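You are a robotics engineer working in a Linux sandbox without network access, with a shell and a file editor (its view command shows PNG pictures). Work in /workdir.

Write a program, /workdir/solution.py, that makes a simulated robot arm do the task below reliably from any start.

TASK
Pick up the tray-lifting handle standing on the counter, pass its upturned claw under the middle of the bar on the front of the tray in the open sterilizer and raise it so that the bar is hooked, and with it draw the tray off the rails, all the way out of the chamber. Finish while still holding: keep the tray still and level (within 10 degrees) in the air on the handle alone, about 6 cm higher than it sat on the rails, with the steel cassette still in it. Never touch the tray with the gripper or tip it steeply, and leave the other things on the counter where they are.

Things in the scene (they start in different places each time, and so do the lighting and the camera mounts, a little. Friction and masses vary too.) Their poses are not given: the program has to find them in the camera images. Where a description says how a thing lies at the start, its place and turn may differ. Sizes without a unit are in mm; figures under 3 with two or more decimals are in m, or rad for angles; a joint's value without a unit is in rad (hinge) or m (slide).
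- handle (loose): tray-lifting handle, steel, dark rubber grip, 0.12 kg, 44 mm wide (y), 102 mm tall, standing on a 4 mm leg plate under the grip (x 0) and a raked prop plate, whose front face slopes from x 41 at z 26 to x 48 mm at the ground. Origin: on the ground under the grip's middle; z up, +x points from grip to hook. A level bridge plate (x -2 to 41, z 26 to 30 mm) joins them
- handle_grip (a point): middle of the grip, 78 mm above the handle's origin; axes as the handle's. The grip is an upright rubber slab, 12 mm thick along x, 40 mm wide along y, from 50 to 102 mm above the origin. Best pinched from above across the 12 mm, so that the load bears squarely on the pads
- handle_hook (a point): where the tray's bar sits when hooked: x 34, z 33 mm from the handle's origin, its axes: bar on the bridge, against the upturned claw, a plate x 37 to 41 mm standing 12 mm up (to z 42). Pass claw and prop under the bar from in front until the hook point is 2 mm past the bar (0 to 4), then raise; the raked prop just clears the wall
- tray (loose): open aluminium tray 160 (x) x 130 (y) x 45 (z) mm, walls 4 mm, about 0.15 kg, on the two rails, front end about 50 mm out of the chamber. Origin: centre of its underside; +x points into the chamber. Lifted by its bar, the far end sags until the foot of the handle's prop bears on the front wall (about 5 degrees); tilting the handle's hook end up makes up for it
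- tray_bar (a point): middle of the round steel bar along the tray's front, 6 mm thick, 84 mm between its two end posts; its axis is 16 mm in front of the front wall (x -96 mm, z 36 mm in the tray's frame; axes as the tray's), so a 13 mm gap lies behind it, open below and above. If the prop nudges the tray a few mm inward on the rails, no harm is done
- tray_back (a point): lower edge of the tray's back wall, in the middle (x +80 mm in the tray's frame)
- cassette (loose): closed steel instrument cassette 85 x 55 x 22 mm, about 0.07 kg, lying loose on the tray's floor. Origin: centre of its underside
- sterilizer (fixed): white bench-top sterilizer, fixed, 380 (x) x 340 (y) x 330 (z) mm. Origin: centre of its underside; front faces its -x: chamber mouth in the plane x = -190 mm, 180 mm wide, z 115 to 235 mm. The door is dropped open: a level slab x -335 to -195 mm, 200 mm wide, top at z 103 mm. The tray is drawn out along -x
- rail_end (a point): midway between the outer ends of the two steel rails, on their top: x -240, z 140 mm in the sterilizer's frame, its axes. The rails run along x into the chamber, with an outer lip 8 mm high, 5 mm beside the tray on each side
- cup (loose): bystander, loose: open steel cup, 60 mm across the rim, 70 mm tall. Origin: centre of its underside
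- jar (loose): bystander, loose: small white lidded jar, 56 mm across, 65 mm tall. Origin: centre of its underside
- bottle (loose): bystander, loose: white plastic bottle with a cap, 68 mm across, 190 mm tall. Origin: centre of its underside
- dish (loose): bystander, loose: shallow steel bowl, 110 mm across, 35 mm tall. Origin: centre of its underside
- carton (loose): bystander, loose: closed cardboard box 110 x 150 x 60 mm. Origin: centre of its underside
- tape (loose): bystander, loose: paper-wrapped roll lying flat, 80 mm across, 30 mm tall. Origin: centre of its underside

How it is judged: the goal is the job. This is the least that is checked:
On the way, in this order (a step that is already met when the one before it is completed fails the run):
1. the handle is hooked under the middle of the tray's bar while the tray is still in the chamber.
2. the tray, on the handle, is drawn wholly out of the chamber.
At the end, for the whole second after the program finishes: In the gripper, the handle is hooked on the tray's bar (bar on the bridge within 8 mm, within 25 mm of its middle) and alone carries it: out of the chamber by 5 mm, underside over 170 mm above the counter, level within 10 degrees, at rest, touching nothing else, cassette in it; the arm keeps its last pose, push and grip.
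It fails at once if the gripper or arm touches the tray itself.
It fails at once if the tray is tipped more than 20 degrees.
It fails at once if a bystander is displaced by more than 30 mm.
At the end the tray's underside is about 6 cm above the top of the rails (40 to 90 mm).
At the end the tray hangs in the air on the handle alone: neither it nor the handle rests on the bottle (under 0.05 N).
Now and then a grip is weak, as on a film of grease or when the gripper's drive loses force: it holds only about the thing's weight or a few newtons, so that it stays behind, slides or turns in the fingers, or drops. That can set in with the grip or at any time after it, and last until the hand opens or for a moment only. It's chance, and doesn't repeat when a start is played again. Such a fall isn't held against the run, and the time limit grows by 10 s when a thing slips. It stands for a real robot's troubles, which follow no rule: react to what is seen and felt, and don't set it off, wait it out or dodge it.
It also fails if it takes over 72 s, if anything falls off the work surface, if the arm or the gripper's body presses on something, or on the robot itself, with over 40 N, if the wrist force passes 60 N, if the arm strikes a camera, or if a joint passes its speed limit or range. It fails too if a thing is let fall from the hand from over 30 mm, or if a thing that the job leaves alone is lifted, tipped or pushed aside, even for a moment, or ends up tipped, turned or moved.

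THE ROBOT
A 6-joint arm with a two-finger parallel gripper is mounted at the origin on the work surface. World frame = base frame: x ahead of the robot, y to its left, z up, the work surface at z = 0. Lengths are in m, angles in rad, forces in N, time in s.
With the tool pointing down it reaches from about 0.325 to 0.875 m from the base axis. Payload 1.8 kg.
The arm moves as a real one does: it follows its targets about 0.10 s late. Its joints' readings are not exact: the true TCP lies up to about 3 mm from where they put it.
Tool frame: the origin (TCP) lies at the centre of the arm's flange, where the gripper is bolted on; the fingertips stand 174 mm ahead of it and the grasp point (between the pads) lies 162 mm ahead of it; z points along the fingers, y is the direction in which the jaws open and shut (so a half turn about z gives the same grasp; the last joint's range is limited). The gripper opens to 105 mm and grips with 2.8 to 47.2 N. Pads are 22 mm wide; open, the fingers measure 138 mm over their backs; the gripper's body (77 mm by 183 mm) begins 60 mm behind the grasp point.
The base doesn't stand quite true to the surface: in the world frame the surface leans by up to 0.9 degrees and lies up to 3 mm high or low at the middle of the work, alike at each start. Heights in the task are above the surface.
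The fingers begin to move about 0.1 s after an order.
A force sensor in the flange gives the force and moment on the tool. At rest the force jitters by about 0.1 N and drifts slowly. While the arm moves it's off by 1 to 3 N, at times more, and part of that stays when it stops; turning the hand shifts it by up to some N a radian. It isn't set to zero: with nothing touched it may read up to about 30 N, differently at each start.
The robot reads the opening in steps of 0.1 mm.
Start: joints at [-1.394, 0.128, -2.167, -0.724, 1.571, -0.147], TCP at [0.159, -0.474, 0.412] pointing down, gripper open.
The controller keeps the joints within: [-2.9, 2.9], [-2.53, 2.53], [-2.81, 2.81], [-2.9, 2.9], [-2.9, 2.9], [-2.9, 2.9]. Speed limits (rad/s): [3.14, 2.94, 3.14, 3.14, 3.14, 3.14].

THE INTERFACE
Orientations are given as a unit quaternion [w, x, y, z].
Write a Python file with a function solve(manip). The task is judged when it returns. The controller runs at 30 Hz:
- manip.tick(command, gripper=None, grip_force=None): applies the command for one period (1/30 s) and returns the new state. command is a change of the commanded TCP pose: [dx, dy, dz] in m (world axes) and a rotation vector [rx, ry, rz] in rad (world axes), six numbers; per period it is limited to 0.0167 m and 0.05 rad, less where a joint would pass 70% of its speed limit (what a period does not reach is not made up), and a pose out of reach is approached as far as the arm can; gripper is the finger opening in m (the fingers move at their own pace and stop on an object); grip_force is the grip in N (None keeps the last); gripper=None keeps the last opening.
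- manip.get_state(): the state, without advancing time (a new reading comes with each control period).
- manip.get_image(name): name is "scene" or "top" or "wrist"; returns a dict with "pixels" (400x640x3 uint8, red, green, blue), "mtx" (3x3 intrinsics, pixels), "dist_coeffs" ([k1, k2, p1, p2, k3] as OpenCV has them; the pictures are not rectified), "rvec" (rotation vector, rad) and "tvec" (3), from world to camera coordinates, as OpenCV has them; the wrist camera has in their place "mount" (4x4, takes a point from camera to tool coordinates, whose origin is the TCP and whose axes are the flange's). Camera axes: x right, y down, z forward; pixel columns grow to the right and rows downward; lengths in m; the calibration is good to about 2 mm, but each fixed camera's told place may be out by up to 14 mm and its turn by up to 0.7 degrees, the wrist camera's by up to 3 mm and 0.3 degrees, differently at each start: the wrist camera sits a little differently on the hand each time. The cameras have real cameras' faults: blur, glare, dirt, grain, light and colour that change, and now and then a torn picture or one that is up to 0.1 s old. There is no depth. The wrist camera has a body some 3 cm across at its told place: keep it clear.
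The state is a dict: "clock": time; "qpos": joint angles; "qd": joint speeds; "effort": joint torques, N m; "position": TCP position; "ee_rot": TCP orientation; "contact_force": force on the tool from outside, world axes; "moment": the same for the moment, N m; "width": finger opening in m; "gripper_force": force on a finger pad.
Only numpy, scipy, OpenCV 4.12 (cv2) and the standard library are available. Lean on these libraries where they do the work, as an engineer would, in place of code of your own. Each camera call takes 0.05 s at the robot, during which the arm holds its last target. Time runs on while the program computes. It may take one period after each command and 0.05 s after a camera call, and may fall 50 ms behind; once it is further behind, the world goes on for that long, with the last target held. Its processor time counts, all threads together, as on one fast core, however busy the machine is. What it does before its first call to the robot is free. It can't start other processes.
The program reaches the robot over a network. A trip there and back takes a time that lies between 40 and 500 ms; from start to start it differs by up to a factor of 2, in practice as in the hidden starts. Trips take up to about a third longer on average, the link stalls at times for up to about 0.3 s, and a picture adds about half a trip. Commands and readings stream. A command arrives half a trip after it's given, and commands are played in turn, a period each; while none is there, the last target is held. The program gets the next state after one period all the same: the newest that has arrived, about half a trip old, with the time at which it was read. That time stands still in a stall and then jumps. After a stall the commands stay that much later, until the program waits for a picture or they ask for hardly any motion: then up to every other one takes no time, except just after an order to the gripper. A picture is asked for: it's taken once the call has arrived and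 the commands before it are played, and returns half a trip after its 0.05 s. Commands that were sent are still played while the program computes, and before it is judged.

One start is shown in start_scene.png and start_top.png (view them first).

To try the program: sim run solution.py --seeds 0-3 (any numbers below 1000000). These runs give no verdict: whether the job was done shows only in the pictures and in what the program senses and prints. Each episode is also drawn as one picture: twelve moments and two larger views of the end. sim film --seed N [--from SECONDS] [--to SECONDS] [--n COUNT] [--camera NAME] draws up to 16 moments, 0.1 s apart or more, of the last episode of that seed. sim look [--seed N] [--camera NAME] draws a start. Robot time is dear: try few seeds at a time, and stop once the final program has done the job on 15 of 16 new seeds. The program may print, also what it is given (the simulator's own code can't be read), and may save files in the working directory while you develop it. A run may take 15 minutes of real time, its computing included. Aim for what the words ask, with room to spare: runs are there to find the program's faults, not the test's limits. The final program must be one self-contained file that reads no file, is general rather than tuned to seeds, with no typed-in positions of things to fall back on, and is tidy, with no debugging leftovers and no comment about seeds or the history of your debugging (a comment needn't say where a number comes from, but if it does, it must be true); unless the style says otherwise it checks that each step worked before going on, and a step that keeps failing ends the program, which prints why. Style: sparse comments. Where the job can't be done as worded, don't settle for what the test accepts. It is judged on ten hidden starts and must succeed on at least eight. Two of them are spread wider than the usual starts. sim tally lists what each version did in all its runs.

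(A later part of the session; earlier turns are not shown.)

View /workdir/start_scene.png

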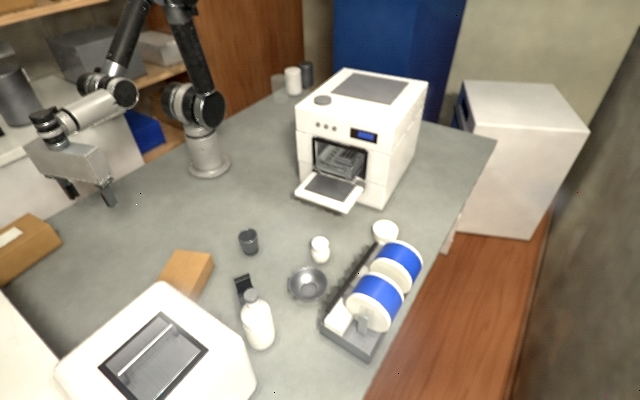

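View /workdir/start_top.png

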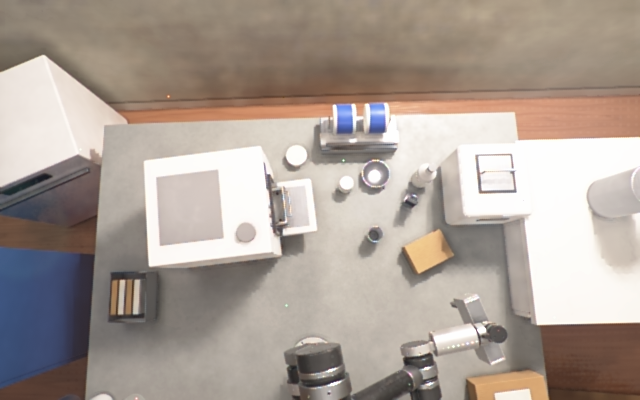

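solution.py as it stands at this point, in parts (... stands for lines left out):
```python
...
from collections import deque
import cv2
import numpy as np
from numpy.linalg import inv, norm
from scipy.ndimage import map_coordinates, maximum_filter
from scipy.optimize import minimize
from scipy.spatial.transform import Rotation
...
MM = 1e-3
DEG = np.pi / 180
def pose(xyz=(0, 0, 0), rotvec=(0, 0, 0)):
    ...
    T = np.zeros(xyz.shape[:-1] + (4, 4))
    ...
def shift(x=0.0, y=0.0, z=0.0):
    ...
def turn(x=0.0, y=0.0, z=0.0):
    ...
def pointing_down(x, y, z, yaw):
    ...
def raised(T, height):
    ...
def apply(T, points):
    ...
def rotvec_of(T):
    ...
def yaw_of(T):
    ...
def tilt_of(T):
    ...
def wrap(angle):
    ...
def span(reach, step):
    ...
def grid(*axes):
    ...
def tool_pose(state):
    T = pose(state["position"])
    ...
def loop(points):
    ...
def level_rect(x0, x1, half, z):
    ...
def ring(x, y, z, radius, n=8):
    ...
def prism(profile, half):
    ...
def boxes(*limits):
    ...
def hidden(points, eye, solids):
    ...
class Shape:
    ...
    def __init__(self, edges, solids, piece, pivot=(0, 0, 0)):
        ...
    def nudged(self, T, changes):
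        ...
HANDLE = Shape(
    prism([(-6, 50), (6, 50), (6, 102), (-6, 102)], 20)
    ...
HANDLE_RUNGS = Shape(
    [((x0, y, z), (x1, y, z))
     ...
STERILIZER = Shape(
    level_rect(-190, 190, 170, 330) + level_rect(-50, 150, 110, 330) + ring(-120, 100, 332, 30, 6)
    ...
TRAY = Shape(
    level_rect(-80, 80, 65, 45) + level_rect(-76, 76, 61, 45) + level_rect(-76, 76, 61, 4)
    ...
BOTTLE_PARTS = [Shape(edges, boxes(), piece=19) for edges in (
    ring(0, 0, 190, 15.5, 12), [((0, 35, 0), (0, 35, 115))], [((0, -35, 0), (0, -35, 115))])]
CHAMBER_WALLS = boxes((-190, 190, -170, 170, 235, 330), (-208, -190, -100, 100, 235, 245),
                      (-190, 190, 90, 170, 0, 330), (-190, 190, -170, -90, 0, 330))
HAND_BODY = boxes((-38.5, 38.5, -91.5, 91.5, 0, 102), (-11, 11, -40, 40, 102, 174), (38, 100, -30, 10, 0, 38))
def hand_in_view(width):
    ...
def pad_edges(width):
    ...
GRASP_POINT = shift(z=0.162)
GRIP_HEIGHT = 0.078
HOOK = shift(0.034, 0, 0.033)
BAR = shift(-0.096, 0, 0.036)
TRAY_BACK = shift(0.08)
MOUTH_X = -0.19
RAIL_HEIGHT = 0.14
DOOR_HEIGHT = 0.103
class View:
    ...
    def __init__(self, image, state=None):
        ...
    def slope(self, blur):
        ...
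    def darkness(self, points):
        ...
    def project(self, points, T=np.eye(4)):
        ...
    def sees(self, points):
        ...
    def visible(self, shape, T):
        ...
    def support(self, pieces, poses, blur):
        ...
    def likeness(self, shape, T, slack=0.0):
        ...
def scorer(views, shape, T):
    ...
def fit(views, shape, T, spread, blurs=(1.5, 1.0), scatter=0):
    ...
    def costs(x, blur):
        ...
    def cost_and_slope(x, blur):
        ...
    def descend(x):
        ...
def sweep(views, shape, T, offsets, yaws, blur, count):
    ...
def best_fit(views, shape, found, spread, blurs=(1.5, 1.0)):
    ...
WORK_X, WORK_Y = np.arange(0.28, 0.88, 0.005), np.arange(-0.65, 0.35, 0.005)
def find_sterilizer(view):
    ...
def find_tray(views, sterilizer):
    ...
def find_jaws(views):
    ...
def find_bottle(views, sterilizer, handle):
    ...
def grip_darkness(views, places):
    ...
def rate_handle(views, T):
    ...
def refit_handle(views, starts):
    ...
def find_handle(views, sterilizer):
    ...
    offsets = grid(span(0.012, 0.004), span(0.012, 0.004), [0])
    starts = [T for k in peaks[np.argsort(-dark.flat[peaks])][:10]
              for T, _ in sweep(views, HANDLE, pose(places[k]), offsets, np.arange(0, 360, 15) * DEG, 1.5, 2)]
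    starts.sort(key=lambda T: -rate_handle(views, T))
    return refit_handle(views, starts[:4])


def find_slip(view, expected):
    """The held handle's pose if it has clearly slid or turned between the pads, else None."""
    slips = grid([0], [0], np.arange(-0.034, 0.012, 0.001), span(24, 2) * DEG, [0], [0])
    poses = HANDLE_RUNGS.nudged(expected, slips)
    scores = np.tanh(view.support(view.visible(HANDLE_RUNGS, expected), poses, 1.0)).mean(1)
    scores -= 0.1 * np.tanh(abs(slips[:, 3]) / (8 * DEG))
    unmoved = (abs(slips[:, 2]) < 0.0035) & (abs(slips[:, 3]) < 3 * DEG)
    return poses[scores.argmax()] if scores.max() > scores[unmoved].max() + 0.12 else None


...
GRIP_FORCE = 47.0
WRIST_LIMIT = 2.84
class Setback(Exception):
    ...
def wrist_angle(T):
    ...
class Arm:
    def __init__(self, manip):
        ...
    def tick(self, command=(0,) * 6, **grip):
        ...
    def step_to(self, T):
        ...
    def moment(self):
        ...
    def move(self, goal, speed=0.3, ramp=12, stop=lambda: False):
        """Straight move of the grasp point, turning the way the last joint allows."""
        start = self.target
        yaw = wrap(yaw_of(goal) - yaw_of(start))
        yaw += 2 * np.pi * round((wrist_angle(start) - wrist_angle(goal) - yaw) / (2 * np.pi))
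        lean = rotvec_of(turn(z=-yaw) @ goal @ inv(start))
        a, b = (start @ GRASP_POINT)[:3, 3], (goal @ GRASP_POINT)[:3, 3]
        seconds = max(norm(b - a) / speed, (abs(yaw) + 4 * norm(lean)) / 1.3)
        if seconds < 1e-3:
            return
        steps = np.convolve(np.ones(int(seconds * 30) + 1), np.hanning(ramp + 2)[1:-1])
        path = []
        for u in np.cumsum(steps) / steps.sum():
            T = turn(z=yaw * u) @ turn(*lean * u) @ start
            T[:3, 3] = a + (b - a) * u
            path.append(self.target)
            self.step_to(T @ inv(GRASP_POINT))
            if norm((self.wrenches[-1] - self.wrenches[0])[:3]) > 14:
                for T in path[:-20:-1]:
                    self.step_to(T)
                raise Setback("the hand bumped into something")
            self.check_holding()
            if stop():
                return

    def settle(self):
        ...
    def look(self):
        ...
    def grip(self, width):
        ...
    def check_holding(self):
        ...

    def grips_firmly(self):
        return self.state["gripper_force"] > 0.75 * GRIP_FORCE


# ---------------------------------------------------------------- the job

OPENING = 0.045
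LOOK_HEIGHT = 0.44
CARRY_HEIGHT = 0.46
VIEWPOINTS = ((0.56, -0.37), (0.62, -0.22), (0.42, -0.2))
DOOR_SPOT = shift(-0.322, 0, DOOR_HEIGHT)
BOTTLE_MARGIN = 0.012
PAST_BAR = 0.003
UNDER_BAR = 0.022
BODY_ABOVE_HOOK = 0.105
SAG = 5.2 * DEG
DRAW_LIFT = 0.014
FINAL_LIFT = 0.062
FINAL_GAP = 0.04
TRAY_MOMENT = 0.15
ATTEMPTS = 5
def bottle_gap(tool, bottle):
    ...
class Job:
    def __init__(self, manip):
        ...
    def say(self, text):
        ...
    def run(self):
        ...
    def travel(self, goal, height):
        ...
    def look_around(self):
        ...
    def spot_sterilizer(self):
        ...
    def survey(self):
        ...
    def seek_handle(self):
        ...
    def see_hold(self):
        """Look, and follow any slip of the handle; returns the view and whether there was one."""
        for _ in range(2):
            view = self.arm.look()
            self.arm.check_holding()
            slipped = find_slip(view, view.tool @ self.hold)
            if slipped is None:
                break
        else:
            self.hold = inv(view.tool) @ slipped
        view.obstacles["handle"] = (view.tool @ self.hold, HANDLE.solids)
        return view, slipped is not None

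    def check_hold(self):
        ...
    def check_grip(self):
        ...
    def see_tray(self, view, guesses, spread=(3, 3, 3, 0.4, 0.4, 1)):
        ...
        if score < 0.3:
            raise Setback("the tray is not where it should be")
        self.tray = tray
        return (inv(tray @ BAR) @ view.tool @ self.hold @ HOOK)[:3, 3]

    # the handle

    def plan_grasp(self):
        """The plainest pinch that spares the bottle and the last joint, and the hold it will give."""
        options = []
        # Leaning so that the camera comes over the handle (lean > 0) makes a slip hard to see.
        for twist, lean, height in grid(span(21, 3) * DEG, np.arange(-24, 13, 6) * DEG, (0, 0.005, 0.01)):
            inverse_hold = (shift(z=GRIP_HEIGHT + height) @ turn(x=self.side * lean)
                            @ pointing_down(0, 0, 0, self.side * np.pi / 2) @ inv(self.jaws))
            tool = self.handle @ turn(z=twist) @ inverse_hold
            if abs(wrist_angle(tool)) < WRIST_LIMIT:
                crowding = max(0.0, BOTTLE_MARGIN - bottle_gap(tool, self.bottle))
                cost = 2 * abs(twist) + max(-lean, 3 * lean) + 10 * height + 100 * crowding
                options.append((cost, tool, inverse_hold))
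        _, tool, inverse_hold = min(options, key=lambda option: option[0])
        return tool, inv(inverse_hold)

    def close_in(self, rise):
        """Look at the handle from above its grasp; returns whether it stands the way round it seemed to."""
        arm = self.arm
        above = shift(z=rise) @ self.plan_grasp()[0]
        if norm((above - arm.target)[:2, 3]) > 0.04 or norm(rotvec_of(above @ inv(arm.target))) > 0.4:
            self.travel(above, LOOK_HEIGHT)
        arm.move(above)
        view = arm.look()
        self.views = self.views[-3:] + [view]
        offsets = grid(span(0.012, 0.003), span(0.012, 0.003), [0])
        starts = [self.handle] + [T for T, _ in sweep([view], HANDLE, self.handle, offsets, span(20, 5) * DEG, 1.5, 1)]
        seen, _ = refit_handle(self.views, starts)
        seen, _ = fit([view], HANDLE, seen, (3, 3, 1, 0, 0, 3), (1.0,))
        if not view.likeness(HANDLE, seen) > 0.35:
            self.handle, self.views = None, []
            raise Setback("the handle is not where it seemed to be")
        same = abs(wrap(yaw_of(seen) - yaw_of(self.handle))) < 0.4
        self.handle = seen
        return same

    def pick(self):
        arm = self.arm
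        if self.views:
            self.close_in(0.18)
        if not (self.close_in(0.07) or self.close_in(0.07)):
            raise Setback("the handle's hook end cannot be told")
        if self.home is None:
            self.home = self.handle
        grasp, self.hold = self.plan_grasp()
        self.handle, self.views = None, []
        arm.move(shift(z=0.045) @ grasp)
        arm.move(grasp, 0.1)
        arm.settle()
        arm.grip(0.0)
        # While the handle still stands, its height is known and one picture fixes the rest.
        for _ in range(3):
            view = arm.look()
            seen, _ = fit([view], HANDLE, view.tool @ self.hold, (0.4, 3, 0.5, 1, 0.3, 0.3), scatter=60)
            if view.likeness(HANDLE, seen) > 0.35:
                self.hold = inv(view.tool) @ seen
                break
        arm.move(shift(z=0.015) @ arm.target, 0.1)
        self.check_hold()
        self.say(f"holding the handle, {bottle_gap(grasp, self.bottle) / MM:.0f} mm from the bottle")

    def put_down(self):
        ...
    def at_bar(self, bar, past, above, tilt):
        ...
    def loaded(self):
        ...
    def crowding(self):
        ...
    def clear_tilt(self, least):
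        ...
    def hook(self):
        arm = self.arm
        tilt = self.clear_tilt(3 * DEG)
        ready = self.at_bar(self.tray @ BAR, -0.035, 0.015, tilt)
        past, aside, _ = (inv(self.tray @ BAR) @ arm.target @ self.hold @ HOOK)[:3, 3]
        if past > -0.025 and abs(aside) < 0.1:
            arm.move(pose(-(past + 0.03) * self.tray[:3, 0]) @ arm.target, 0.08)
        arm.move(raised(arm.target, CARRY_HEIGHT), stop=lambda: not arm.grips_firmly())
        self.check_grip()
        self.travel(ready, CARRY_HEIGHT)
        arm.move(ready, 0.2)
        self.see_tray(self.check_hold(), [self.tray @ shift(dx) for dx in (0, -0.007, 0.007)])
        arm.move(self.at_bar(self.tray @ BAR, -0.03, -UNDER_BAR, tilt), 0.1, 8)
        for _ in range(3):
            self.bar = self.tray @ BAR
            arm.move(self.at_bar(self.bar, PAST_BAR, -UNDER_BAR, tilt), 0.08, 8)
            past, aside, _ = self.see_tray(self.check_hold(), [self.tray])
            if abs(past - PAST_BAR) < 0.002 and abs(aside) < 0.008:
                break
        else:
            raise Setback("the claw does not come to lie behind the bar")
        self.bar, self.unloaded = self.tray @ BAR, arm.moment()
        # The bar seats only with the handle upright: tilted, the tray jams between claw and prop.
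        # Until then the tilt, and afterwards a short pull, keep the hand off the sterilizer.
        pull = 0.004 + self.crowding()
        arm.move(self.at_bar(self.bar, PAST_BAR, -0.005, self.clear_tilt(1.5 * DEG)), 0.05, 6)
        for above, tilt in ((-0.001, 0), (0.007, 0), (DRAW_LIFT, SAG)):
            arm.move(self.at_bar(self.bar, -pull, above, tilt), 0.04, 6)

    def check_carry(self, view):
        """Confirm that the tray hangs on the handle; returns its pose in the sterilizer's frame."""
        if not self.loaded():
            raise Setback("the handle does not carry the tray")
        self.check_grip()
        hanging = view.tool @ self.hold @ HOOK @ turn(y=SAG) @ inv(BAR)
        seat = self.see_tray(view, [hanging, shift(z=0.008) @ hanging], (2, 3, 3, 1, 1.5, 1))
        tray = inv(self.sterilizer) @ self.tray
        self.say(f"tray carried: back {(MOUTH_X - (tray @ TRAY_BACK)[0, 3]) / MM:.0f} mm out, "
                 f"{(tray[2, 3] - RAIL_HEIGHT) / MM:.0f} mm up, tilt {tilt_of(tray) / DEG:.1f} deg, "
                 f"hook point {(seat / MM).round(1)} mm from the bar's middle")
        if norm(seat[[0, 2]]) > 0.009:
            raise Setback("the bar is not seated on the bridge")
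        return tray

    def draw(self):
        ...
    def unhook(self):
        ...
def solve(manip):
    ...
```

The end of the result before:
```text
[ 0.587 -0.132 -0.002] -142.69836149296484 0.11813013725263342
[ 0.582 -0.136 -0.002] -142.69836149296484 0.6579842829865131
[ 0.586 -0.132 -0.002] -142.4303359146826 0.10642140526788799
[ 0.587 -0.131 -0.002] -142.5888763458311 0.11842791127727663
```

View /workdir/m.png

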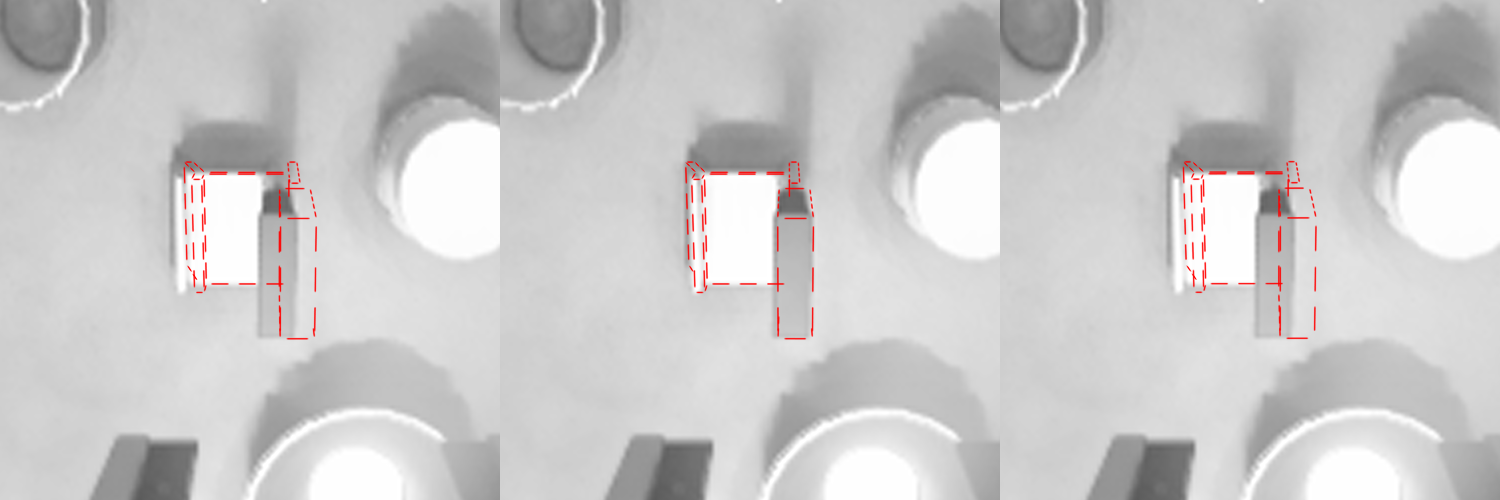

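```bash
cd /workdir; python3 - <<'E'
s=open('solution.py').read()
def rep(a,b,n=1):
    global s
    assert s.count(a)==n,(a,s.count(a))
    s=s.replace(a,b)
rep('''def find_slip(''','''def track_handle(view, T):
    """The standing handle near T, from one picture."""
    offsets = grid(span(0.015, 0.003), span(0.015, 0.003), [0])
    found = sweep([view], HANDLE, T, offsets, span(20, 5) * DEG, 1.5, 2)
    return best_fit([view], HANDLE, found, (3, 3, 1, 0, 0, 3))[0]


def find_slip(''')
a=s.index("        view = arm.look()\n        self.views = self.views[-3:]");b=s.index('''            self.handle, self.views = None, []
            raise Setback("the handle is not where''')
s=s[:a]+'''        for _ in range(2):
            view = arm.look()
            # All recent views tell its height and which way round it stands, the newest its place.
            seen, _ = refit_handle(self.views[-3:] + [view], [self.handle, track_handle(view, self.handle)])
            seen = track_handle(view, seen)
            if view.likeness(HANDLE, seen) > 0.35:
                self.views.append(view)
                break
        else:
'''+s[b:]
rep('''        options = []
''','''        options = []
        heights = [0.016] if self.near_bar(self.handle) else [0, 0.005, 0.01]
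''')
rep("np.arange(-24, 13, 6) * DEG, (0, 0.005, 0.01))","np.arange(-24, 13, 6) * DEG, heights)")
rep('''    def plan_grasp(self):''','''    def near_bar(self, handle):
        """Whether the claw of a handle at this pose is under the bar or nearly so."""
        past, aside, _ = (inv(self.tray @ BAR) @ handle @ HOOK)[:3, 3]
        return past > -0.02 and abs(aside) < 0.1

    def plan_grasp(self):''')
rep('''        past, aside, _ = (inv(self.tray @ BAR) @ arm.target @ self.hold @ HOOK)[:3, 3]
        if past > -0.025 and abs(aside) < 0.1:
            arm.move(pose(-(past + 0.03) * self.tray[:3, 0]) @ arm.target, 0.08)
''','''        if self.near_bar(arm.target @ self.hold):
            arm.move(pose(-0.04 * self.tray[:3, 0]) @ arm.target, 0.08)
''')
rep('''        grasp, self.hold = self.plan_grasp()
        self.handle, self.views = None, []
        arm.move(shift(z=0.045) @ grasp)
        arm.move(grasp, 0.1)
        arm.settle()
        arm.grip(0.0)
''','''        grasp, hold = self.plan_grasp()
        if self.near_bar(self.handle):
            arm.grip(NARROW_OPENING)
        self.handle, self.views = None, []
        arm.move(shift(z=0.045) @ grasp)
        arm.move(grasp, 0.1)
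        arm.settle()
        arm.grip(0.0)
        self.hold = hold
''')
rep("OPENING = 0.045\n","OPENING = 0.045\nNARROW_OPENING = 0.026\n")
rep('''                    self.step_to(T)
                raise''','''                    self.step_to(T)
                self.settle()
                self.wrenches.clear()
                raise''')
rep("norm(seat[[0, 2]]) > 0.009","norm(seat[[0, 2]]) > 0.01")
open('solution.py','w').write(s)
E
mk(){ cat solution.py wrap.py faults.py > $1.py; echo "def _trigger(J): return $2" >> $1.py; echo "_effect=$3" >> $1.py; }
mv d/r_* old/; cat solution.py wrap.py > dev.py
mk f6 "J.bar is not None and _past(J)[0]>0.002" "dict(gripper=0.03)"
(sim run dev.py --seeds 15; sim run f6.py --seeds 16) > log3.txt;  grep -v 'hand None' log3.txt | cut -c1-170; sed -n '/^# -* arm/,$p' solution.py
```

```text
seed 15: ran (43.55 s, 4.4 s of it while the program computed)
  peaks (forces smoothed over 0.04 s; joint_speed as a share of its limit): {'wrist_N': 4.62, 'joint_speed': 0.44}
  printed:
      8.8 s  tray at [0.505 0.187 0.139] (score 0.75)
      8.8 s  handle at [ 0.587 -0.132 -0.001], yaw -143 (rating 0.69), bottle at [ 0.655 -0.435]
            close <[ 6.8 -0.2  0.1] [ 0.   0.  -1.2]> 0.71 q6 -2.56 -2.56
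            close <[ 0.1 -0.2 -0. ] [0. 0. 0.]> 0.72 q6 -2.55 -2.55
     19.3 s  holding the handle, 214 mm from the bottle
     19.7 s  setback: the grip is weak
            close <[-1.2 -1.1 -0.1] [0.  0.  0.1]> 0.72 q6 -2.55 -2.55
     28.3 s  holding the handle, 215 mm from the bottle
            tray <[ 1.7  1.1 -2.7] [0.3 0.  0.4]> hook <[-36.6  -1.1  18. ] [-0.5 -3.1 -0.4]> 0.8 M -0.16
            tray <[-1.9  0.5  1.9] [0.3 0.  0.1]> hook <[  5.5   0.  -25.2] [-0.2 -3.1 -0. ]> 0.92 M -0.17
            tray <[ 0.1 -0.6  0.4] [ 0.2 -0.  -0.3]> hook <[  2.4   0.3 -22.6] [-0.1 -2.9  0.2]> 0.94 M -0.15
            tray <[-1.7 -0.1  4.1] [-0.3  0.4 -0. ]> hook <[ 1.5 -0.1 -4.7] [ 0.3 -5.6  0. ]> 0.97 M 0.24
     38.2 s  tray carried: back -107 mm out, 18 mm up, tilt 0.7 deg, hook point [ 1.5 -0.1 -4.7] mm from the bar's middle
            tray <[-2. -0.  4.] [-0.4  0.7 -0.1]> hook <[ 1.6 -0.3 -5.1] [ 0.4 -5.9  0.1]> 0.91 M 0.28
     40.6 s  tray carried: back 40 mm out, 13 mm up, tilt 0.3 deg, hook point [ 1.6 -0.3 -5.1] mm from the bar's middle
            tray <[-2.1 -0.2  4.4] [-0.6  0.5 -0.2]> hook <[ 1.9 -0.5 -5.2] [ 0.6 -5.7  0.2]> 0.99 M 0.29
     42.1 s  tray carried: back 40 mm out, 62 mm up, tilt 0.3 deg, hook point [ 1.9 -0.5 -5.2] mm from the bar's middle
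     42.1 s  done
    d/r_1799219097.179.pkl
seed 15 drawn, picture: /workdir/pics/film_38_15.png
1 run
seed 16: ran (55.86 s, 6.07 s of it while the program computed)
  peaks (forces smoothed over 0.04 s; joint_speed as a share of its limit): {'wrist_N': 4.41, 'joint_speed': 0.45}
  printed:
      9.2 s  tray at [0.547 0.215 0.137] (score 0.90)
      9.2 s  handle at [ 0.673 -0.042 -0.001], yaw -24 (rating 0.61), bottle at [ 0.635 -0.415]
            close <[-2.   1.4 -1.2] [ 0.   0.  -0.7]> 0.71 q6 1.82 1.82
            close <[ 0.2 -0.5  0. ] [0.  0.  1.1]> 0.71 q6 1.83 1.83
     19.2 s  holding the handle, 247 mm from the bottle
            tray <[ 1.4  1.4 -2. ] [ 0.2 -0.   0.3]> hook <[-36.9  -1.3  16.8] [-0.4 -2.9 -0.3]> 0.8 M 0.09
    FAULT at 24.9667
     25.5 s  setback: the handle is not in the hand
     32.6 s  tray at [0.547 0.215 0.136] (score 0.85)
     32.6 s  handle at [0.532 0.096 0.097], yaw 85 (rating 0.60), bottle at [ 0.635 -0.415]
            close <[-1.   1.5  0.3] [ 0.   0.  -3.1]> 0.49 q6 0.13 0.13
            close <[ 0.  -0.2 -1.5] [0.  0.  0.5]> 0.61 q6 0.18 0.18
     43.0 s  holding the handle, 403 mm from the bottle
            tray <[ 0.8  0.7 -0.8] [ 0.3 -0.   0. ]> hook <[-36.6  -1.3  16.2] [-0.3 -3.  -0.1]> 0.85 M 0.1
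            tray <[0.1 0.5 1. ] [ 0.  -0.1  0. ]> hook <[  3.9  -0.2 -23.9] [-0.  -2.9  0.1]> 0.92 M 0.12
            tray <[-1.3 -1.   2.2] [ 0.1  0.1 -0.1]> hook <[ 1.3  0.9 -2.3] [-0.1 -5.3  0.1]> 0.98 M 0.45
     50.5 s  tray carried: back -99 mm out, 16 mm up, tilt 0.5 deg, hook point [ 1.3  0.9 -2.3] mm from the bar's middle
            tray <[-0.8 -0.7  0.9] [0.1 0.1 0. ]> hook <[ 0.7  0.8 -1.1] [-0.1 -5.3  0. ]> 0.87 M 0.45
     52.8 s  tray carried: back 40 mm out, 12 mm up, tilt 0.1 deg, hook point [ 0.7  0.8 -1.1] mm from the bar's middle
            tray <[-0.8 -0.4  0.3] [0.3 0.4 0.1]> hook <[ 0.6  0.8 -1. ] [-0.3 -5.6 -0.1]> 0.9 M 0.46
     54.4 s  tray carried: back 40 mm out, 61 mm up, tilt 0.4 deg, hook point [ 0.6  0.8 -1. ] mm from the bar's middle
     54.4 s  done
    d/r_1799219137.794.pkl
seed 16 drawn, picture: /workdir/pics/film_39_16.png
1 run
# ---------------------------------------------------------------- arm

GRIP_FORCE = 47.0
WRIST_LIMIT = 2.84


class Setback(Exception):
    """A step did not work."""


def wrist_angle(T):
    """The last joint's angle at a tool pose; the link offsets were fitted to joint readings."""
    x, y, _ = T[:3, 3] - 0.042 * T[:3, 2]
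    base = np.arctan2(y, x) - np.arcsin(0.073 / np.hypot(x, y))
    zero = np.cross(T[:3, 2], (-np.sin(base), np.cos(base), 0))
    return np.arctan2(-zero @ T[:3, 1], zero @ T[:3, 0])


class Arm:
    def __init__(self, manip):
        self.manip = manip
        self.state = manip.get_state()
        self.target = tool_pose(self.state)
        self.wrenches = deque(maxlen=12)
        self.holding = False

    def tick(self, command=(0,) * 6, **grip):
        """Returns whether a new reading came."""
        clock = self.state["clock"]
        self.state = self.manip.tick(list(command), **grip)
        self.wrenches.append(np.r_[self.state["contact_force"], self.state["moment"]])
        return self.state["clock"] > clock

    def step_to(self, T):
        self.tick(np.r_[T[:3, 3] - self.target[:3, 3], rotvec_of(T @ inv(self.target))])
        self.target = T

    def moment(self):
        return np.mean(list(self.wrenches)[-4:], axis=0)[3:]

    def move(self, goal, speed=0.3, ramp=12, stop=lambda: False):
        """Straight move of the grasp point, turning the way the last joint allows."""
        start = self.target
        yaw = wrap(yaw_of(goal) - yaw_of(start))
        yaw += 2 * np.pi * round((wrist_angle(start) - wrist_angle(goal) - yaw) / (2 * np.pi))
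        lean = rotvec_of(turn(z=-yaw) @ goal @ inv(start))
        a, b = (start @ GRASP_POINT)[:3, 3], (goal @ GRASP_POINT)[:3, 3]
        seconds = max(norm(b - a) / speed, (abs(yaw) + 4 * norm(lean)) / 1.3)
        if seconds < 1e-3:
            return
        steps = np.convolve(np.ones(int(seconds * 30) + 1), np.hanning(ramp + 2)[1:-1])
        path = []
        for u in np.cumsum(steps) / steps.sum():
            T = turn(z=yaw * u) @ turn(*lean * u) @ start
            T[:3, 3] = a + (b - a) * u
            path.append(self.target)
            self.step_to(T @ inv(GRASP_POINT))
            if norm((self.wrenches[-1] - self.wrenches[0])[:3]) > 14:
                for T in path[:-20:-1]:
                    self.step_to(T)
                self.settle()
                self.wrenches.clear()
                raise Setback("the hand bumped into something")
            self.check_holding()
            if stop():
                return

    def settle(self):
        """Wait until the readings show the arm at rest at its target."""
        still = 0
        for _ in range(50):
            if self.tick():
                there = norm(self.state["position"] - self.target[:3, 3]) < 0.004
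                still = still + 1 if there and np.abs(self.state["qd"]).max() < 0.012 else 0
            if still >= 4:
                break

    def look(self):
        self.settle()
        image = self.manip.get_image("wrist")
        self.state = self.manip.get_state()
        self.target = tool_pose(self.state)
        return View(image, self.state)

    def grip(self, width):
        """Order an opening and wait for the fingers to stop."""
        first = self.state["width"]
        self.tick(gripper=width, grip_force=GRIP_FORCE)
        widths = deque(maxlen=5)
        for _ in range(60):
            if self.tick():
                widths.append(self.state["width"])
            begun = abs(self.state["width"] - first) > 0.002 or abs(first - width) < 0.002
            if begun and len(widths) == 5 and np.ptp(widths) < 0.0003:
                break
        self.wrenches.clear()
        self.holding = width == 0
        self.check_holding()

    def check_holding(self):
        if self.holding and not 0.008 < self.state["width"] < 0.025:
            self.holding = False
            raise Setback("the handle is not in the hand")

    def grips_firmly(self):
        return self.state["gripper_force"] > 0.75 * GRIP_FORCE


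# ---------------------------------------------------------------- the job

OPENING = 0.045
NARROW_OPENING = 0.026
LOOK_HEIGHT = 0.44
CARRY_HEIGHT = 0.46
VIEWPOINTS = ((0.56, -0.37), (0.62, -0.22), (0.42, -0.2))
DOOR_SPOT = shift(-0.322, 0, DOOR_HEIGHT)
BOTTLE_MARGIN = 0.012
PAST_BAR = 0.003
UNDER_BAR = 0.022
BODY_ABOVE_HOOK = 0.105
SAG = 5.2 * DEG
DRAW_LIFT = 0.014
FINAL_LIFT = 0.062
FINAL_GAP = 0.04
TRAY_MOMENT = 0.15
ATTEMPTS = 5


def bottle_gap(tool, bottle):
    heights = np.linspace(0.05, 0.19, 15)
    radii = np.interp(heights, (0.135, 0.17), (0.034, 0.018))
    axis = apply(inv(tool), np.c_[np.tile(bottle, (len(heights), 1)), heights])[:, None]
    outside = np.maximum(HAND_BODY[:, 0] - axis, axis - HAND_BODY[:, 1]).clip(0)
    return (norm(outside, axis=-1).min(1) - radii).min()


class Job:
    def __init__(self, manip):
        self.arm = Arm(manip)
        self.sterilizer = self.tray = self.bottle = self.jaws = None
        self.side = None        # which of the two grasps suits the last joint at the sterilizer
        self.handle = None      # where the handle stands, if that is known
        self.home = None        # where it stood on the counter
        self.hold = None        # its pose in the tool frame while it is held
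        self.bar = None         # the bar at rest, while the claw is under it
        self.unloaded = None    # the moment at the flange before the tray is lifted
        self.views = []
        self.view_yaw = -0.15   # alternates, so that the fingers hide other places the next time

    def say(self, text):
        print(f"{self.arm.state['clock']:5.1f} s  {text}")

    def run(self):
        for _ in range(ATTEMPTS):
            try:
                if self.hold is not None and not self.arm.holding:
                    self.hold = self.bar = self.tray = None
                if self.tray is None:
                    self.survey()
                if self.hold is not None:
                    self.put_down()
                if self.handle is None:
                    self.seek_handle()
                self.pick()
                self.hook()
                self.draw()
                self.say("done")
                return
            except Setback as setback:
                self.say(f"setback: {setback}")
        self.say(f"giving up after {ATTEMPTS} attempts")

    def travel(self, goal, height):
        self.arm.move(raised(self.arm.target, height))
        self.arm.move(raised(goal, height))

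    # finding things

    def look_around(self):
        front = self.sterilizer @ pointing_down(-0.37, -0.03 * self.side, LOOK_HEIGHT, self.side * np.pi / 2)
        stops = [pointing_down(x, y, LOOK_HEIGHT, self.view_yaw) for x, y in VIEWPOINTS] + [front]
        self.view_yaw = 0.3 - self.view_yaw
        order = 1 if norm((self.arm.target - stops[0])[:3, 3]) < norm((self.arm.target - front)[:3, 3]) else -1
        self.arm.tick(gripper=OPENING)
        views = []
        for T in stops[::order]:
            self.travel(T, LOOK_HEIGHT - 0.03)
            views.append(self.arm.look())
        self.views = views[::order]
        self.jaws = find_jaws(views)

    def spot_sterilizer(self):
        for camera in ("top", "top", "scene"):
            sterilizer, score = find_sterilizer(View(self.arm.manip.get_image(camera)))
            if score > 0.5:
                break
        else:
            raise Setback("the sterilizer is not to be seen")
        self.sterilizer = sterilizer
        self.side = min((1, -1), key=lambda side: abs(wrist_angle(
            self.sterilizer @ pointing_down(-0.3, 0, LOOK_HEIGHT, side * np.pi / 2))))

    def survey(self):
        if self.sterilizer is None:
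            self.spot_sterilizer()
        self.look_around()
        sterilizer, tray, score = find_tray(self.views[1:], self.sterilizer)
        if score < 0.35:
            raise Setback("the tray is not to be seen")
        self.tray = tray
        self.sterilizer = sterilizer @ shift(z=(inv(sterilizer) @ tray)[2, 3] - RAIL_HEIGHT)
        self.say(f"tray at {tray[:3, 3].round(3)} (score {score:.2f})")

    def seek_handle(self):
        if not self.views:
            self.look_around()
        handle, rating = find_handle(self.views, self.sterilizer)
        if rating < 0.3:
            self.views = []
            raise Setback("no standing handle is to be seen")
        self.handle = handle
        self.bottle = find_bottle(self.views, self.sterilizer, handle)
        self.say(f"handle at {handle[:3, 3].round(3)}, yaw {yaw_of(handle) / DEG:.0f} (rating {rating:.2f}), "
                 f"bottle at {self.bottle.round(3)}")

    def see_hold(self):
        """Look, and follow any slip of the handle; returns the view and whether there was one."""
        for _ in range(2):
            view = self.arm.look()
            self.arm.check_holding()
            slipped = find_slip(view, view.tool @ self.hold)
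            if slipped is None:
                break
        else:
            self.hold = inv(view.tool) @ slipped
        view.obstacles["handle"] = (view.tool @ self.hold, HANDLE.solids)
        return view, slipped is not None

    def check_hold(self):
        view, slipped = self.see_hold()
        if slipped:
            raise Setback("the handle slipped in the fingers")
        self.check_grip()
        return view

    def check_grip(self):
        if not self.arm.grips_firmly():
            raise Setback("the grip is weak")

    def see_tray(self, view, guesses, spread=(3, 3, 3, 0.4, 0.4, 1)):
        """Update the tray's pose; returns the hook point in the bar's frame."""
        view.obstacles["chamber"] = (self.sterilizer, CHAMBER_WALLS)
        tray, score = max((fit([view], TRAY, T, spread, scatter=300) for T in guesses), key=lambda f: f[1])
        if score < 0.3:
            raise Setback("the tray is not where it should be")
        self.tray = tray
        return (inv(tray @ BAR) @ view.tool @ self.hold @ HOOK)[:3, 3]

    # the handle

    def near_bar(self, handle):
        """Whether the claw of a handle at this pose is under the bar or nearly so."""
        past, aside, _ = (inv(self.tray @ BAR) @ handle @ HOOK)[:3, 3]
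        return past > -0.02 and abs(aside) < 0.1

    def plan_grasp(self):
        """The plainest pinch that spares the bottle and the last joint, and the hold it will give."""
        options = []
        heights = [0.016] if self.near_bar(self.handle) else [0, 0.005, 0.01]
        # Leaning so that the camera comes over the handle (lean > 0) makes a slip hard to see.
        for twist, lean, height in grid(span(21, 3) * DEG, np.arange(-24, 13, 6) * DEG, heights):
            inverse_hold = (shift(z=GRIP_HEIGHT + height) @ turn(x=self.side * lean)
                            @ pointing_down(0, 0, 0, self.side * np.pi / 2) @ inv(self.jaws))
            tool = self.handle @ turn(z=twist) @ inverse_hold
            if abs(wrist_angle(tool)) < WRIST_LIMIT:
                crowding = max(0.0, BOTTLE_MARGIN - bottle_gap(tool, self.bottle))
                cost = 2 * abs(twist) + max(-lean, 3 * lean) + 10 * height + 100 * crowding
                options.append((cost, tool, inverse_hold))
        _, tool, inverse_hold = min(options, key=lambda option: option[0])
        return tool, inv(inverse_hold)

    def close_in(self, rise):
        """Look at the handle from above its grasp; returns whether it stands the way round it seemed to."""
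        arm = self.arm
        above = shift(z=rise) @ self.plan_grasp()[0]
        if norm((above - arm.target)[:2, 3]) > 0.04 or norm(rotvec_of(above @ inv(arm.target))) > 0.4:
            self.travel(above, LOOK_HEIGHT)
        arm.move(above)
        for _ in range(2):
            view = arm.look()
            # All recent views tell its height and which way round it stands, the newest its place.
            seen, _ = refit_handle(self.views[-3:] + [view], [self.handle, track_handle(view, self.handle)])
            seen = track_handle(view, seen)
            if view.likeness(HANDLE, seen) > 0.35:
                self.views.append(view)
                break
        else:
            self.handle, self.views = None, []
            raise Setback("the handle is not where it seemed to be")
        same = abs(wrap(yaw_of(seen) - yaw_of(self.handle))) < 0.4
        self.handle = seen
        return same

    def pick(self):
        arm = self.arm
        if self.views:
            self.close_in(0.18)
        if not (self.close_in(0.07) or self.close_in(0.07)):
            raise Setback("the handle's hook end cannot be told")
        if self.home is None:
            self.home = self.handle
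        grasp, hold = self.plan_grasp()
        if self.near_bar(self.handle):
            arm.grip(NARROW_OPENING)
        self.handle, self.views = None, []
        arm.move(shift(z=0.045) @ grasp)
        arm.move(grasp, 0.1)
        arm.settle()
        arm.grip(0.0)
        self.hold = hold
        # While the handle still stands, its height is known and one picture fixes the rest.
        for _ in range(3):
            view = arm.look()
            seen, _ = fit([view], HANDLE, view.tool @ self.hold, (0.4, 3, 0.5, 1, 0.3, 0.3), scatter=60)
            if view.likeness(HANDLE, seen) > 0.35:
                self.hold = inv(view.tool) @ seen
                break
        arm.move(shift(z=0.015) @ arm.target, 0.1)
        self.check_hold()
        self.say(f"holding the handle, {bottle_gap(grasp, self.bottle) / MM:.0f} mm from the bottle")

    def put_down(self):
        """Stand the handle on the door, or where it came from, and let go for a fresh grip."""
        arm = self.arm
        if self.bar is not None:
            self.unhook()
        self.see_hold()
        handle = arm.target @ self.hold
        spots = [self.home]
        if (inv(self.sterilizer) @ self.tray @ BAR)[0, 3] > -0.266:
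            spots.append(self.sterilizer @ DOOR_SPOT)
        spot = min(spots, key=lambda T: norm((T - handle)[:2, 3]))
        goal = shift(z=0.002) @ spot @ inv(self.hold)
        if abs(wrist_angle(goal)) > WRIST_LIMIT or bottle_gap(goal, self.bottle) < BOTTLE_MARGIN:
            self.handle = spot
            spot = np.matmul(*self.plan_grasp())
            goal = shift(z=0.002) @ spot @ inv(self.hold)
        if norm((spot - handle)[:2, 3]) > 0.04:
            self.travel(goal, CARRY_HEIGHT)
            arm.move(shift(z=0.04) @ goal)
            self.see_hold()
            goal = shift(z=0.002) @ spot @ inv(self.hold)
        arm.move(raised(goal, arm.target[2, 3]), 0.1)
        arm.move(goal, 0.06)
        arm.settle()
        arm.grip(OPENING)
        self.handle, self.hold = spot, None
        arm.move(shift(z=0.05) @ arm.target, 0.15)

    # the tray

    def at_bar(self, bar, past, above, tilt):
        """Tool pose with the hook point past and above the bar, hook end tilted up."""
        return bar @ shift(past, 0, above) @ turn(y=-tilt) @ inv(self.hold @ HOOK)

    def loaded(self):
        return (self.arm.moment() - self.unloaded) @ self.sterilizer[:3, 1] > TRAY_MOMENT

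    def crowding(self):
        """How far the hand's body, upright at the bar, would reach into the sterilizer's front."""
        reach = HAND_BODY[0, 1, 1] - HOOK[0, 3] + PAST_BAR + 0.003
        return max(0.0, (inv(self.sterilizer) @ self.tray @ BAR)[0, 3] + reach - MOUTH_X)

    def clear_tilt(self, least):
        return max(least, self.crowding() / BODY_ABOVE_HOOK)

    def hook(self):
        arm = self.arm
        tilt = self.clear_tilt(3 * DEG)
        ready = self.at_bar(self.tray @ BAR, -0.035, 0.015, tilt)
        if self.near_bar(arm.target @ self.hold):
            arm.move(pose(-0.04 * self.tray[:3, 0]) @ arm.target, 0.08)
        arm.move(raised(arm.target, CARRY_HEIGHT), stop=lambda: not arm.grips_firmly())
        self.check_grip()
        self.travel(ready, CARRY_HEIGHT)
        arm.move(ready, 0.2)
        self.see_tray(self.check_hold(), [self.tray @ shift(dx) for dx in (0, -0.007, 0.007)])
        arm.move(self.at_bar(self.tray @ BAR, -0.03, -UNDER_BAR, tilt), 0.1, 8)
        for _ in range(3):
            self.bar = self.tray @ BAR
            arm.move(self.at_bar(self.bar, PAST_BAR, -UNDER_BAR, tilt), 0.08, 8)
            past, aside, _ = self.see_tray(self.check_hold(), [self.tray])
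            if abs(past - PAST_BAR) < 0.002 and abs(aside) < 0.008:
                break
        else:
            raise Setback("the claw does not come to lie behind the bar")
        self.bar, self.unloaded = self.tray @ BAR, arm.moment()
        # The bar seats only with the handle upright: tilted, the tray jams between claw and prop.
        # Until then the tilt, and afterwards a short pull, keep the hand off the sterilizer.
        pull = 0.004 + self.crowding()
        arm.move(self.at_bar(self.bar, PAST_BAR, -0.005, self.clear_tilt(1.5 * DEG)), 0.05, 6)
        for above, tilt in ((-0.001, 0), (0.007, 0), (DRAW_LIFT, SAG)):
            arm.move(self.at_bar(self.bar, -pull, above, tilt), 0.04, 6)

    def check_carry(self, view):
        """Confirm that the tray hangs on the handle; returns its pose in the sterilizer's frame."""
        if not self.loaded():
            raise Setback("the handle does not carry the tray")
        self.check_grip()
        hanging = view.tool @ self.hold @ HOOK @ turn(y=SAG) @ inv(BAR)
        seat = self.see_tray(view, [hanging, shift(z=0.008) @ hanging], (2, 3, 3, 1, 1.5, 1))
        tray = inv(self.sterilizer) @ self.tray
        self.say(f"tray carried: back {(MOUTH_X - (tray @ TRAY_BACK)[0, 3]) / MM:.0f} mm out, "
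                 f"{(tray[2, 3] - RAIL_HEIGHT) / MM:.0f} mm up, tilt {tilt_of(tray) / DEG:.1f} deg, "
                 f"hook point {(seat / MM).round(1)} mm from the bar's middle")
        if norm(seat[[0, 2]]) > 0.01:
            raise Setback("the bar is not seated on the bridge")
        return tray

    def draw(self):
        """Out just above the rails, then up."""
        arm = self.arm
        view = self.check_hold()
        for _ in range(6):
            try:
                tray = self.check_carry(view)
            except Setback:
                tray = self.check_carry(self.see_hold()[0])
            short = FINAL_GAP - (MOUTH_X - (tray @ TRAY_BACK)[0, 3])
            lift = FINAL_LIFT if short < 0.012 else DRAW_LIFT
            if short < 0.012 and abs(tray[2, 3] - RAIL_HEIGHT - lift) < 0.008 and tilt_of(tray) < 4 * DEG:
                return
            goal = shift(tray[0, 3] - short, tray[1, 3], RAIL_HEIGHT + lift) @ turn(z=yaw_of(tray))
            arm.move(self.sterilizer @ goal @ inv(self.tray) @ arm.target, 0.1, 16,
                     stop=lambda: not (self.loaded() and arm.grips_firmly()))
            view, _ = self.see_hold()
        raise Setback("the tray does not hang level at its height")

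    def unhook(self):
        """Leave the tray on the rails and back the claw out from under the bar."""
        arm = self.arm
        self.see_hold()
        self.tray = self.bar @ inv(BAR)
        back = -0.004 - self.crowding()
        past, _, above = (inv(self.bar) @ arm.target @ self.hold @ HOOK)[:3, 3]
        if above > -0.012:
            if past < back - 0.01:
                above, tilt = (DRAW_LIFT, SAG) if self.loaded() else (0.002, 1.5 * DEG)
                arm.move(self.at_bar(self.bar, past, above, tilt), 0.08)
                arm.move(self.at_bar(self.bar, back, above, tilt), 0.1)
            arm.move(self.at_bar(self.bar, back, -0.003, 0), 0.05, 8)
            past = back + 0.001
        above = min(above, -UNDER_BAR)
        arm.move(self.at_bar(self.bar, past, above, self.clear_tilt(1.5 * DEG)), 0.05, 8)
        arm.move(self.at_bar(self.bar, past - 0.04, above, 0), 0.08, 8)
        guesses = [self.tray @ shift(past + dx) for dx in np.arange(-0.04, 0.02, 0.01)]
        past, _, _ = self.see_tray(self.see_hold()[0], guesses)
        if past > -0.02:
            self.bar = self.bar @ shift((inv(self.bar) @ self.tray @ BAR)[0, 3])
            raise Setback("the claw is still caught on the bar")
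        self.bar = None


def solve(manip):
    Job(manip).run()
```

```bash
cd /workdir; python3 - <<'E'
s=open('solution.py').read()
def rep(a,b,n=1):
    global s
    assert s.count(a)==n,(a,s.count(a))
    s=s.replace(a,b)
rep("self.hold = self.bar = self.tray = None","self.hold = self.handle = self.bar = self.tray = None")
rep('''    # finding things
''','''    def approach(self, goal):
        """Move with the empty hand, over the top unless the goal is close by."""
        here = self.arm.target
        if norm((goal - here)[:2, 3]) > 0.04 or abs(wrist_angle(goal) - wrist_angle(here)) > 0.3:
            self.travel(goal, LOOK_HEIGHT)
        self.arm.move(goal)

    # finding things
''')
rep('''        above = shift(z=rise) @ self.plan_grasp()[0]
        if norm((above - arm.target)[:2, 3]) > 0.04 or norm(rotvec_of(above @ inv(arm.target))) > 0.4:
            self.travel(above, LOOK_HEIGHT)
        arm.move(above)
        for _ in range(2):
            view = arm.look()
''','''        self.approach(shift(z=rise) @ self.plan_grasp()[0])
        for _ in range(2):
            view = self.arm.look()
''')
rep('''way round it seemed to."""
        arm = self.arm
''','''way round it seemed to."""
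''')
rep("        arm.move(shift(z=0.045) @ grasp)\n","        self.approach(shift(z=0.045) @ grasp)\n")
rep('''            if abs(wrist_angle(tool)) < WRIST_LIMIT:
                crowding = max(0.0, BOTTLE_MARGIN - bottle_gap(tool, self.bottle))
                cost = 2 * abs(twist) + max(-lean, 3 * lean) + 10 * height + 100 * crowding
''','''            wrist = wrist_angle(tool)
            if abs(wrist) < WRIST_LIMIT:
                too_close = max(0.0, BOTTLE_MARGIN - bottle_gap(tool, self.bottle))
                swing = abs(wrist - self.arm.state["qpos"][5])
                cost = 2 * abs(twist) + max(-lean, 3 * lean) + 10 * height + 100 * too_close + 0.04 * swing
''')
rep('''            if view.likeness(HANDLE, seen) > 0.35:
                self.hold = inv(view.tool) @ seen
                break
''','''            if view.likeness(HANDLE, seen) > 0.25:
                break
        else:
            raise Setback("the handle does not show between the fingers")
        self.hold = inv(view.tool) @ seen
''')
rep("PAST_BAR = 0.003","PAST_BAR = 0.0025")
rep("abs(past - PAST_BAR) < 0.002 and","0.0015 < past < 0.0045 and")
open('solution.py','w').write(s)
E
awk 'length>120' solution.py; sim run solution.py --seeds 100-107 > final1.txt; cut -c1-150 final1.txt
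```

```text
seed 100: ran (31.38 s, 4.03 s of it while the program computed)
  peaks (forces smoothed over 0.04 s; joint_speed as a share of its limit): {'wrist_N': 4.33, 'joint_speed': 0.55}
  printed:
      8.9 s  tray at [0.502 0.253 0.134] (score 1.15)
      8.9 s  handle at [ 0.5   -0.163 -0.004], yaw 129 (rating 0.70), bottle at [ 0.69 -0.44]
     18.0 s  holding the handle, 209 mm from the bottle
     26.0 s  tray carried: back -106 mm out, 21 mm up, tilt 0.9 deg, hook point [ 2.3  0.5 -5.9] mm from the bar's middle
     28.4 s  tray carried: back 38 mm out, 10 mm up, tilt 0.7 deg, hook point [ 0.6 -1.1 -1.2] mm from the bar's middle
     29.9 s  tray carried: back 41 mm out, 62 mm up, tilt 0.2 deg, hook point [ 0.7 -0.8 -1.9] mm from the bar's middle
     29.9 s  done
seed 101: ran (31.12 s, 4.23 s of it while the program computed)
  peaks (forces smoothed over 0.04 s; joint_speed as a share of its limit): {'wrist_N': 4.11, 'joint_speed': 0.32}
  printed:
      8.3 s  tray at [0.539 0.114 0.135] (score 0.91)
      8.3 s  handle at [ 0.501 -0.245 -0.   ], yaw 20 (rating 0.63), bottle at [ 0.635 -0.44 ]
     17.9 s  holding the handle, 114 mm from the bottle
     25.7 s  tray carried: back -103 mm out, 19 mm up, tilt 0.3 deg, hook point [ 1.1  1.2 -3. ] mm from the bar's middle
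     28.1 s  tray carried: back 41 mm out, 14 mm up, tilt 0.7 deg, hook point [ 1.1  0.9 -3.9] mm from the bar's middle
     29.7 s  tray carried: back 40 mm out, 63 mm up, tilt 0.2 deg, hook point [ 1.1  0.6 -4.7] mm from the bar's middle
     29.7 s  done
seed 102: ran (32.53 s, 4.09 s of it while the program computed)
  peaks (forces smoothed over 0.04 s; joint_speed as a share of its limit): {'wrist_N': 4.31, 'joint_speed': 0.55}
  printed:
      8.6 s  tray at [0.557 0.201 0.129] (score 0.74)
      8.6 s  handle at [ 0.422 -0.229 -0.003], yaw -178 (rating 0.56), bottle at [ 0.67 -0.42]
     18.9 s  holding the handle, 184 mm from the bottle
     27.2 s  tray carried: back -106 mm out, 23 mm up, tilt 0.5 deg, hook point [ 0.4  0.5 -4. ] mm from the bar's middle
     29.6 s  tray carried: back 41 mm out, 13 mm up, tilt 0.7 deg, hook point [ 0.7  0.  -4.8] mm from the bar's middle
     31.1 s  tray carried: back 40 mm out, 62 mm up, tilt 0.2 deg, hook point [ 0.6 -0.1 -4.4] mm from the bar's middle
     31.1 s  done
seed 103: ran (31.21 s, 4.06 s of it while the program computed)
  peaks (forces smoothed over 0.04 s; joint_speed as a share of its limit): {'wrist_N': 4.43, 'joint_speed': 0.5}
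  printed:
      8.4 s  tray at [0.515 0.148 0.132] (score 0.93)
      8.4 s  handle at [ 0.545 -0.227 -0.001], yaw 164 (rating 0.68), bottle at [ 0.62  -0.455]
     17.9 s  holding the handle, 131 mm from the bottle
     25.9 s  tray carried: back -107 mm out, 21 mm up, tilt 0.8 deg, hook point [ 1.9  0.6 -5.2] mm from the bar's middle
     28.3 s  tray carried: back 39 mm out, 12 mm up, tilt 0.5 deg, hook point [ 0.9  0.3 -2.9] mm from the bar's middle
     29.8 s  tray carried: back 39 mm out, 60 mm up, tilt 0.6 deg, hook point [ 0.3  0.3 -0.7] mm from the bar's middle
     29.8 s  done
seed 104: ran (30.39 s, 4.03 s of it while the program computed)
  peaks (forces smoothed over 0.04 s; joint_speed as a share of its limit): {'wrist_N': 4.33, 'joint_speed': 0.34}
  printed:
      8.6 s  tray at [0.565 0.186 0.133] (score 0.91)
      8.6 s  handle at [ 0.529 -0.057 -0.003], yaw 65 (rating 0.66), bottle at [ 0.68  -0.435]
     17.6 s  holding the handle, 286 mm from the bottle
     25.0 s  tray carried: back -106 mm out, 19 mm up, tilt 0.7 deg, hook point [ 0.1  0.6 -1.9] mm from the bar's middle
     27.4 s  tray carried: back 40 mm out, 14 mm up, tilt 0.2 deg, hook point [ 0.3  0.5 -2.1] mm from the bar's middle
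     28.9 s  tray carried: back 41 mm out, 62 mm up, tilt 0.1 deg, hook point [ 0.5  0.3 -2.2] mm from the bar's middle
     28.9 s  done
seed 105: ran (34.75 s, 3.98 s of it while the program computed)
  peaks (forces smoothed over 0.04 s; joint_speed as a share of its limit): {'wrist_N': 4.26, 'joint_speed': 0.34}
  printed:
      9.3 s  tray at [0.549 0.233 0.133] (score 1.03)
      9.3 s  handle at [ 0.505 -0.198 -0.003], yaw -47 (rating 0.71), bottle at [ 0.67  -0.435]
     19.9 s  holding the handle, 162 mm from the bottle
     29.2 s  tray carried: back -106 mm out, 17 mm up, tilt 0.5 deg, hook point [ 1.5  1.7 -2. ] mm from the bar's middle
     31.8 s  tray carried: back 40 mm out, 13 mm up, tilt 0.5 deg, hook point [ 1.4  1.4 -0.9] mm from the bar's middle
     33.3 s  tray carried: back 40 mm out, 63 mm up, tilt 0.2 deg, hook point [ 1.7  1.7 -1.9] mm from the bar's middle
     33.3 s  done
seed 106: ran (35.18 s, 4.13 s of it while the program computed)
  peaks (forces smoothed over 0.04 s; joint_speed as a share of its limit): {'wrist_N': 4.17, 'joint_speed': 0.4}
  printed:
      9.5 s  tray at [0.538 0.263 0.137] (score 1.06)
      9.5 s  handle at [ 0.675 -0.004  0.003], yaw -72 (rating 0.66), bottle at [ 0.675 -0.425]
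     20.4 s  holding the handle, 292 mm from the bottle
     29.8 s  tray carried: back -100 mm out, 18 mm up, tilt 1.4 deg, hook point [ 1.7 -0.8 -2.9] mm from the bar's middle
     32.2 s  tray carried: back 38 mm out, 10 mm up, tilt 1.2 deg, hook point [-0.1 -0.2  1.2] mm from the bar's middle
     33.7 s  tray carried: back 40 mm out, 62 mm up, tilt 0.2 deg, hook point [-0.2 -0.8  1.8] mm from the bar's middle
     33.7 s  done
seed 107: ran (31.76 s, 4.22 s of it while the program computed)
  peaks (forces smoothed over 0.04 s; joint_speed as a share of its limit): {'wrist_N': 3.95, 'joint_speed': 0.28}
  printed:
      8.6 s  tray at [0.546 0.196 0.134] (score 0.87)
      8.6 s  handle at [ 0.516 -0.287 -0.004], yaw 70 (rating 0.69), bottle at [ 0.665 -0.425]
     18.2 s  holding the handle, 93 mm from the bottle
     26.3 s  tray carried: back -107 mm out, 21 mm up, tilt 0.9 deg, hook point [ 0.5 -2.6 -4.7] mm from the bar's middle
     28.8 s  tray carried: back 40 mm out, 13 mm up, tilt 0.3 deg, hook point [ 0.4 -2.6 -5. ] mm from the bar's middle
     30.3 s  tray carried: back 39 mm out, 62 mm up, tilt 0.7 deg, hook point [ 0.4 -2.8 -3.6] mm from the bar's middle
     30.3 s  done
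seed 100 drawn, picture: /workdir/pics/film_47_100.png
seed 101 drawn, picture: /workdir/pics/film_47_101.png
seed 102 drawn, picture: /workdir/pics/film_47_102.png
seed 103 drawn, picture: /workdir/pics/film_47_103.png
seed 104 drawn, picture: /workdir/pics/film_47_104.png
seed 105 drawn, picture: /workdir/pics/film_47_105.png
seed 106 drawn, picture: /workdir/pics/film_47_106.png
seed 107 drawn, picture: /workdir/pics/film_47_107.png
8 run
```

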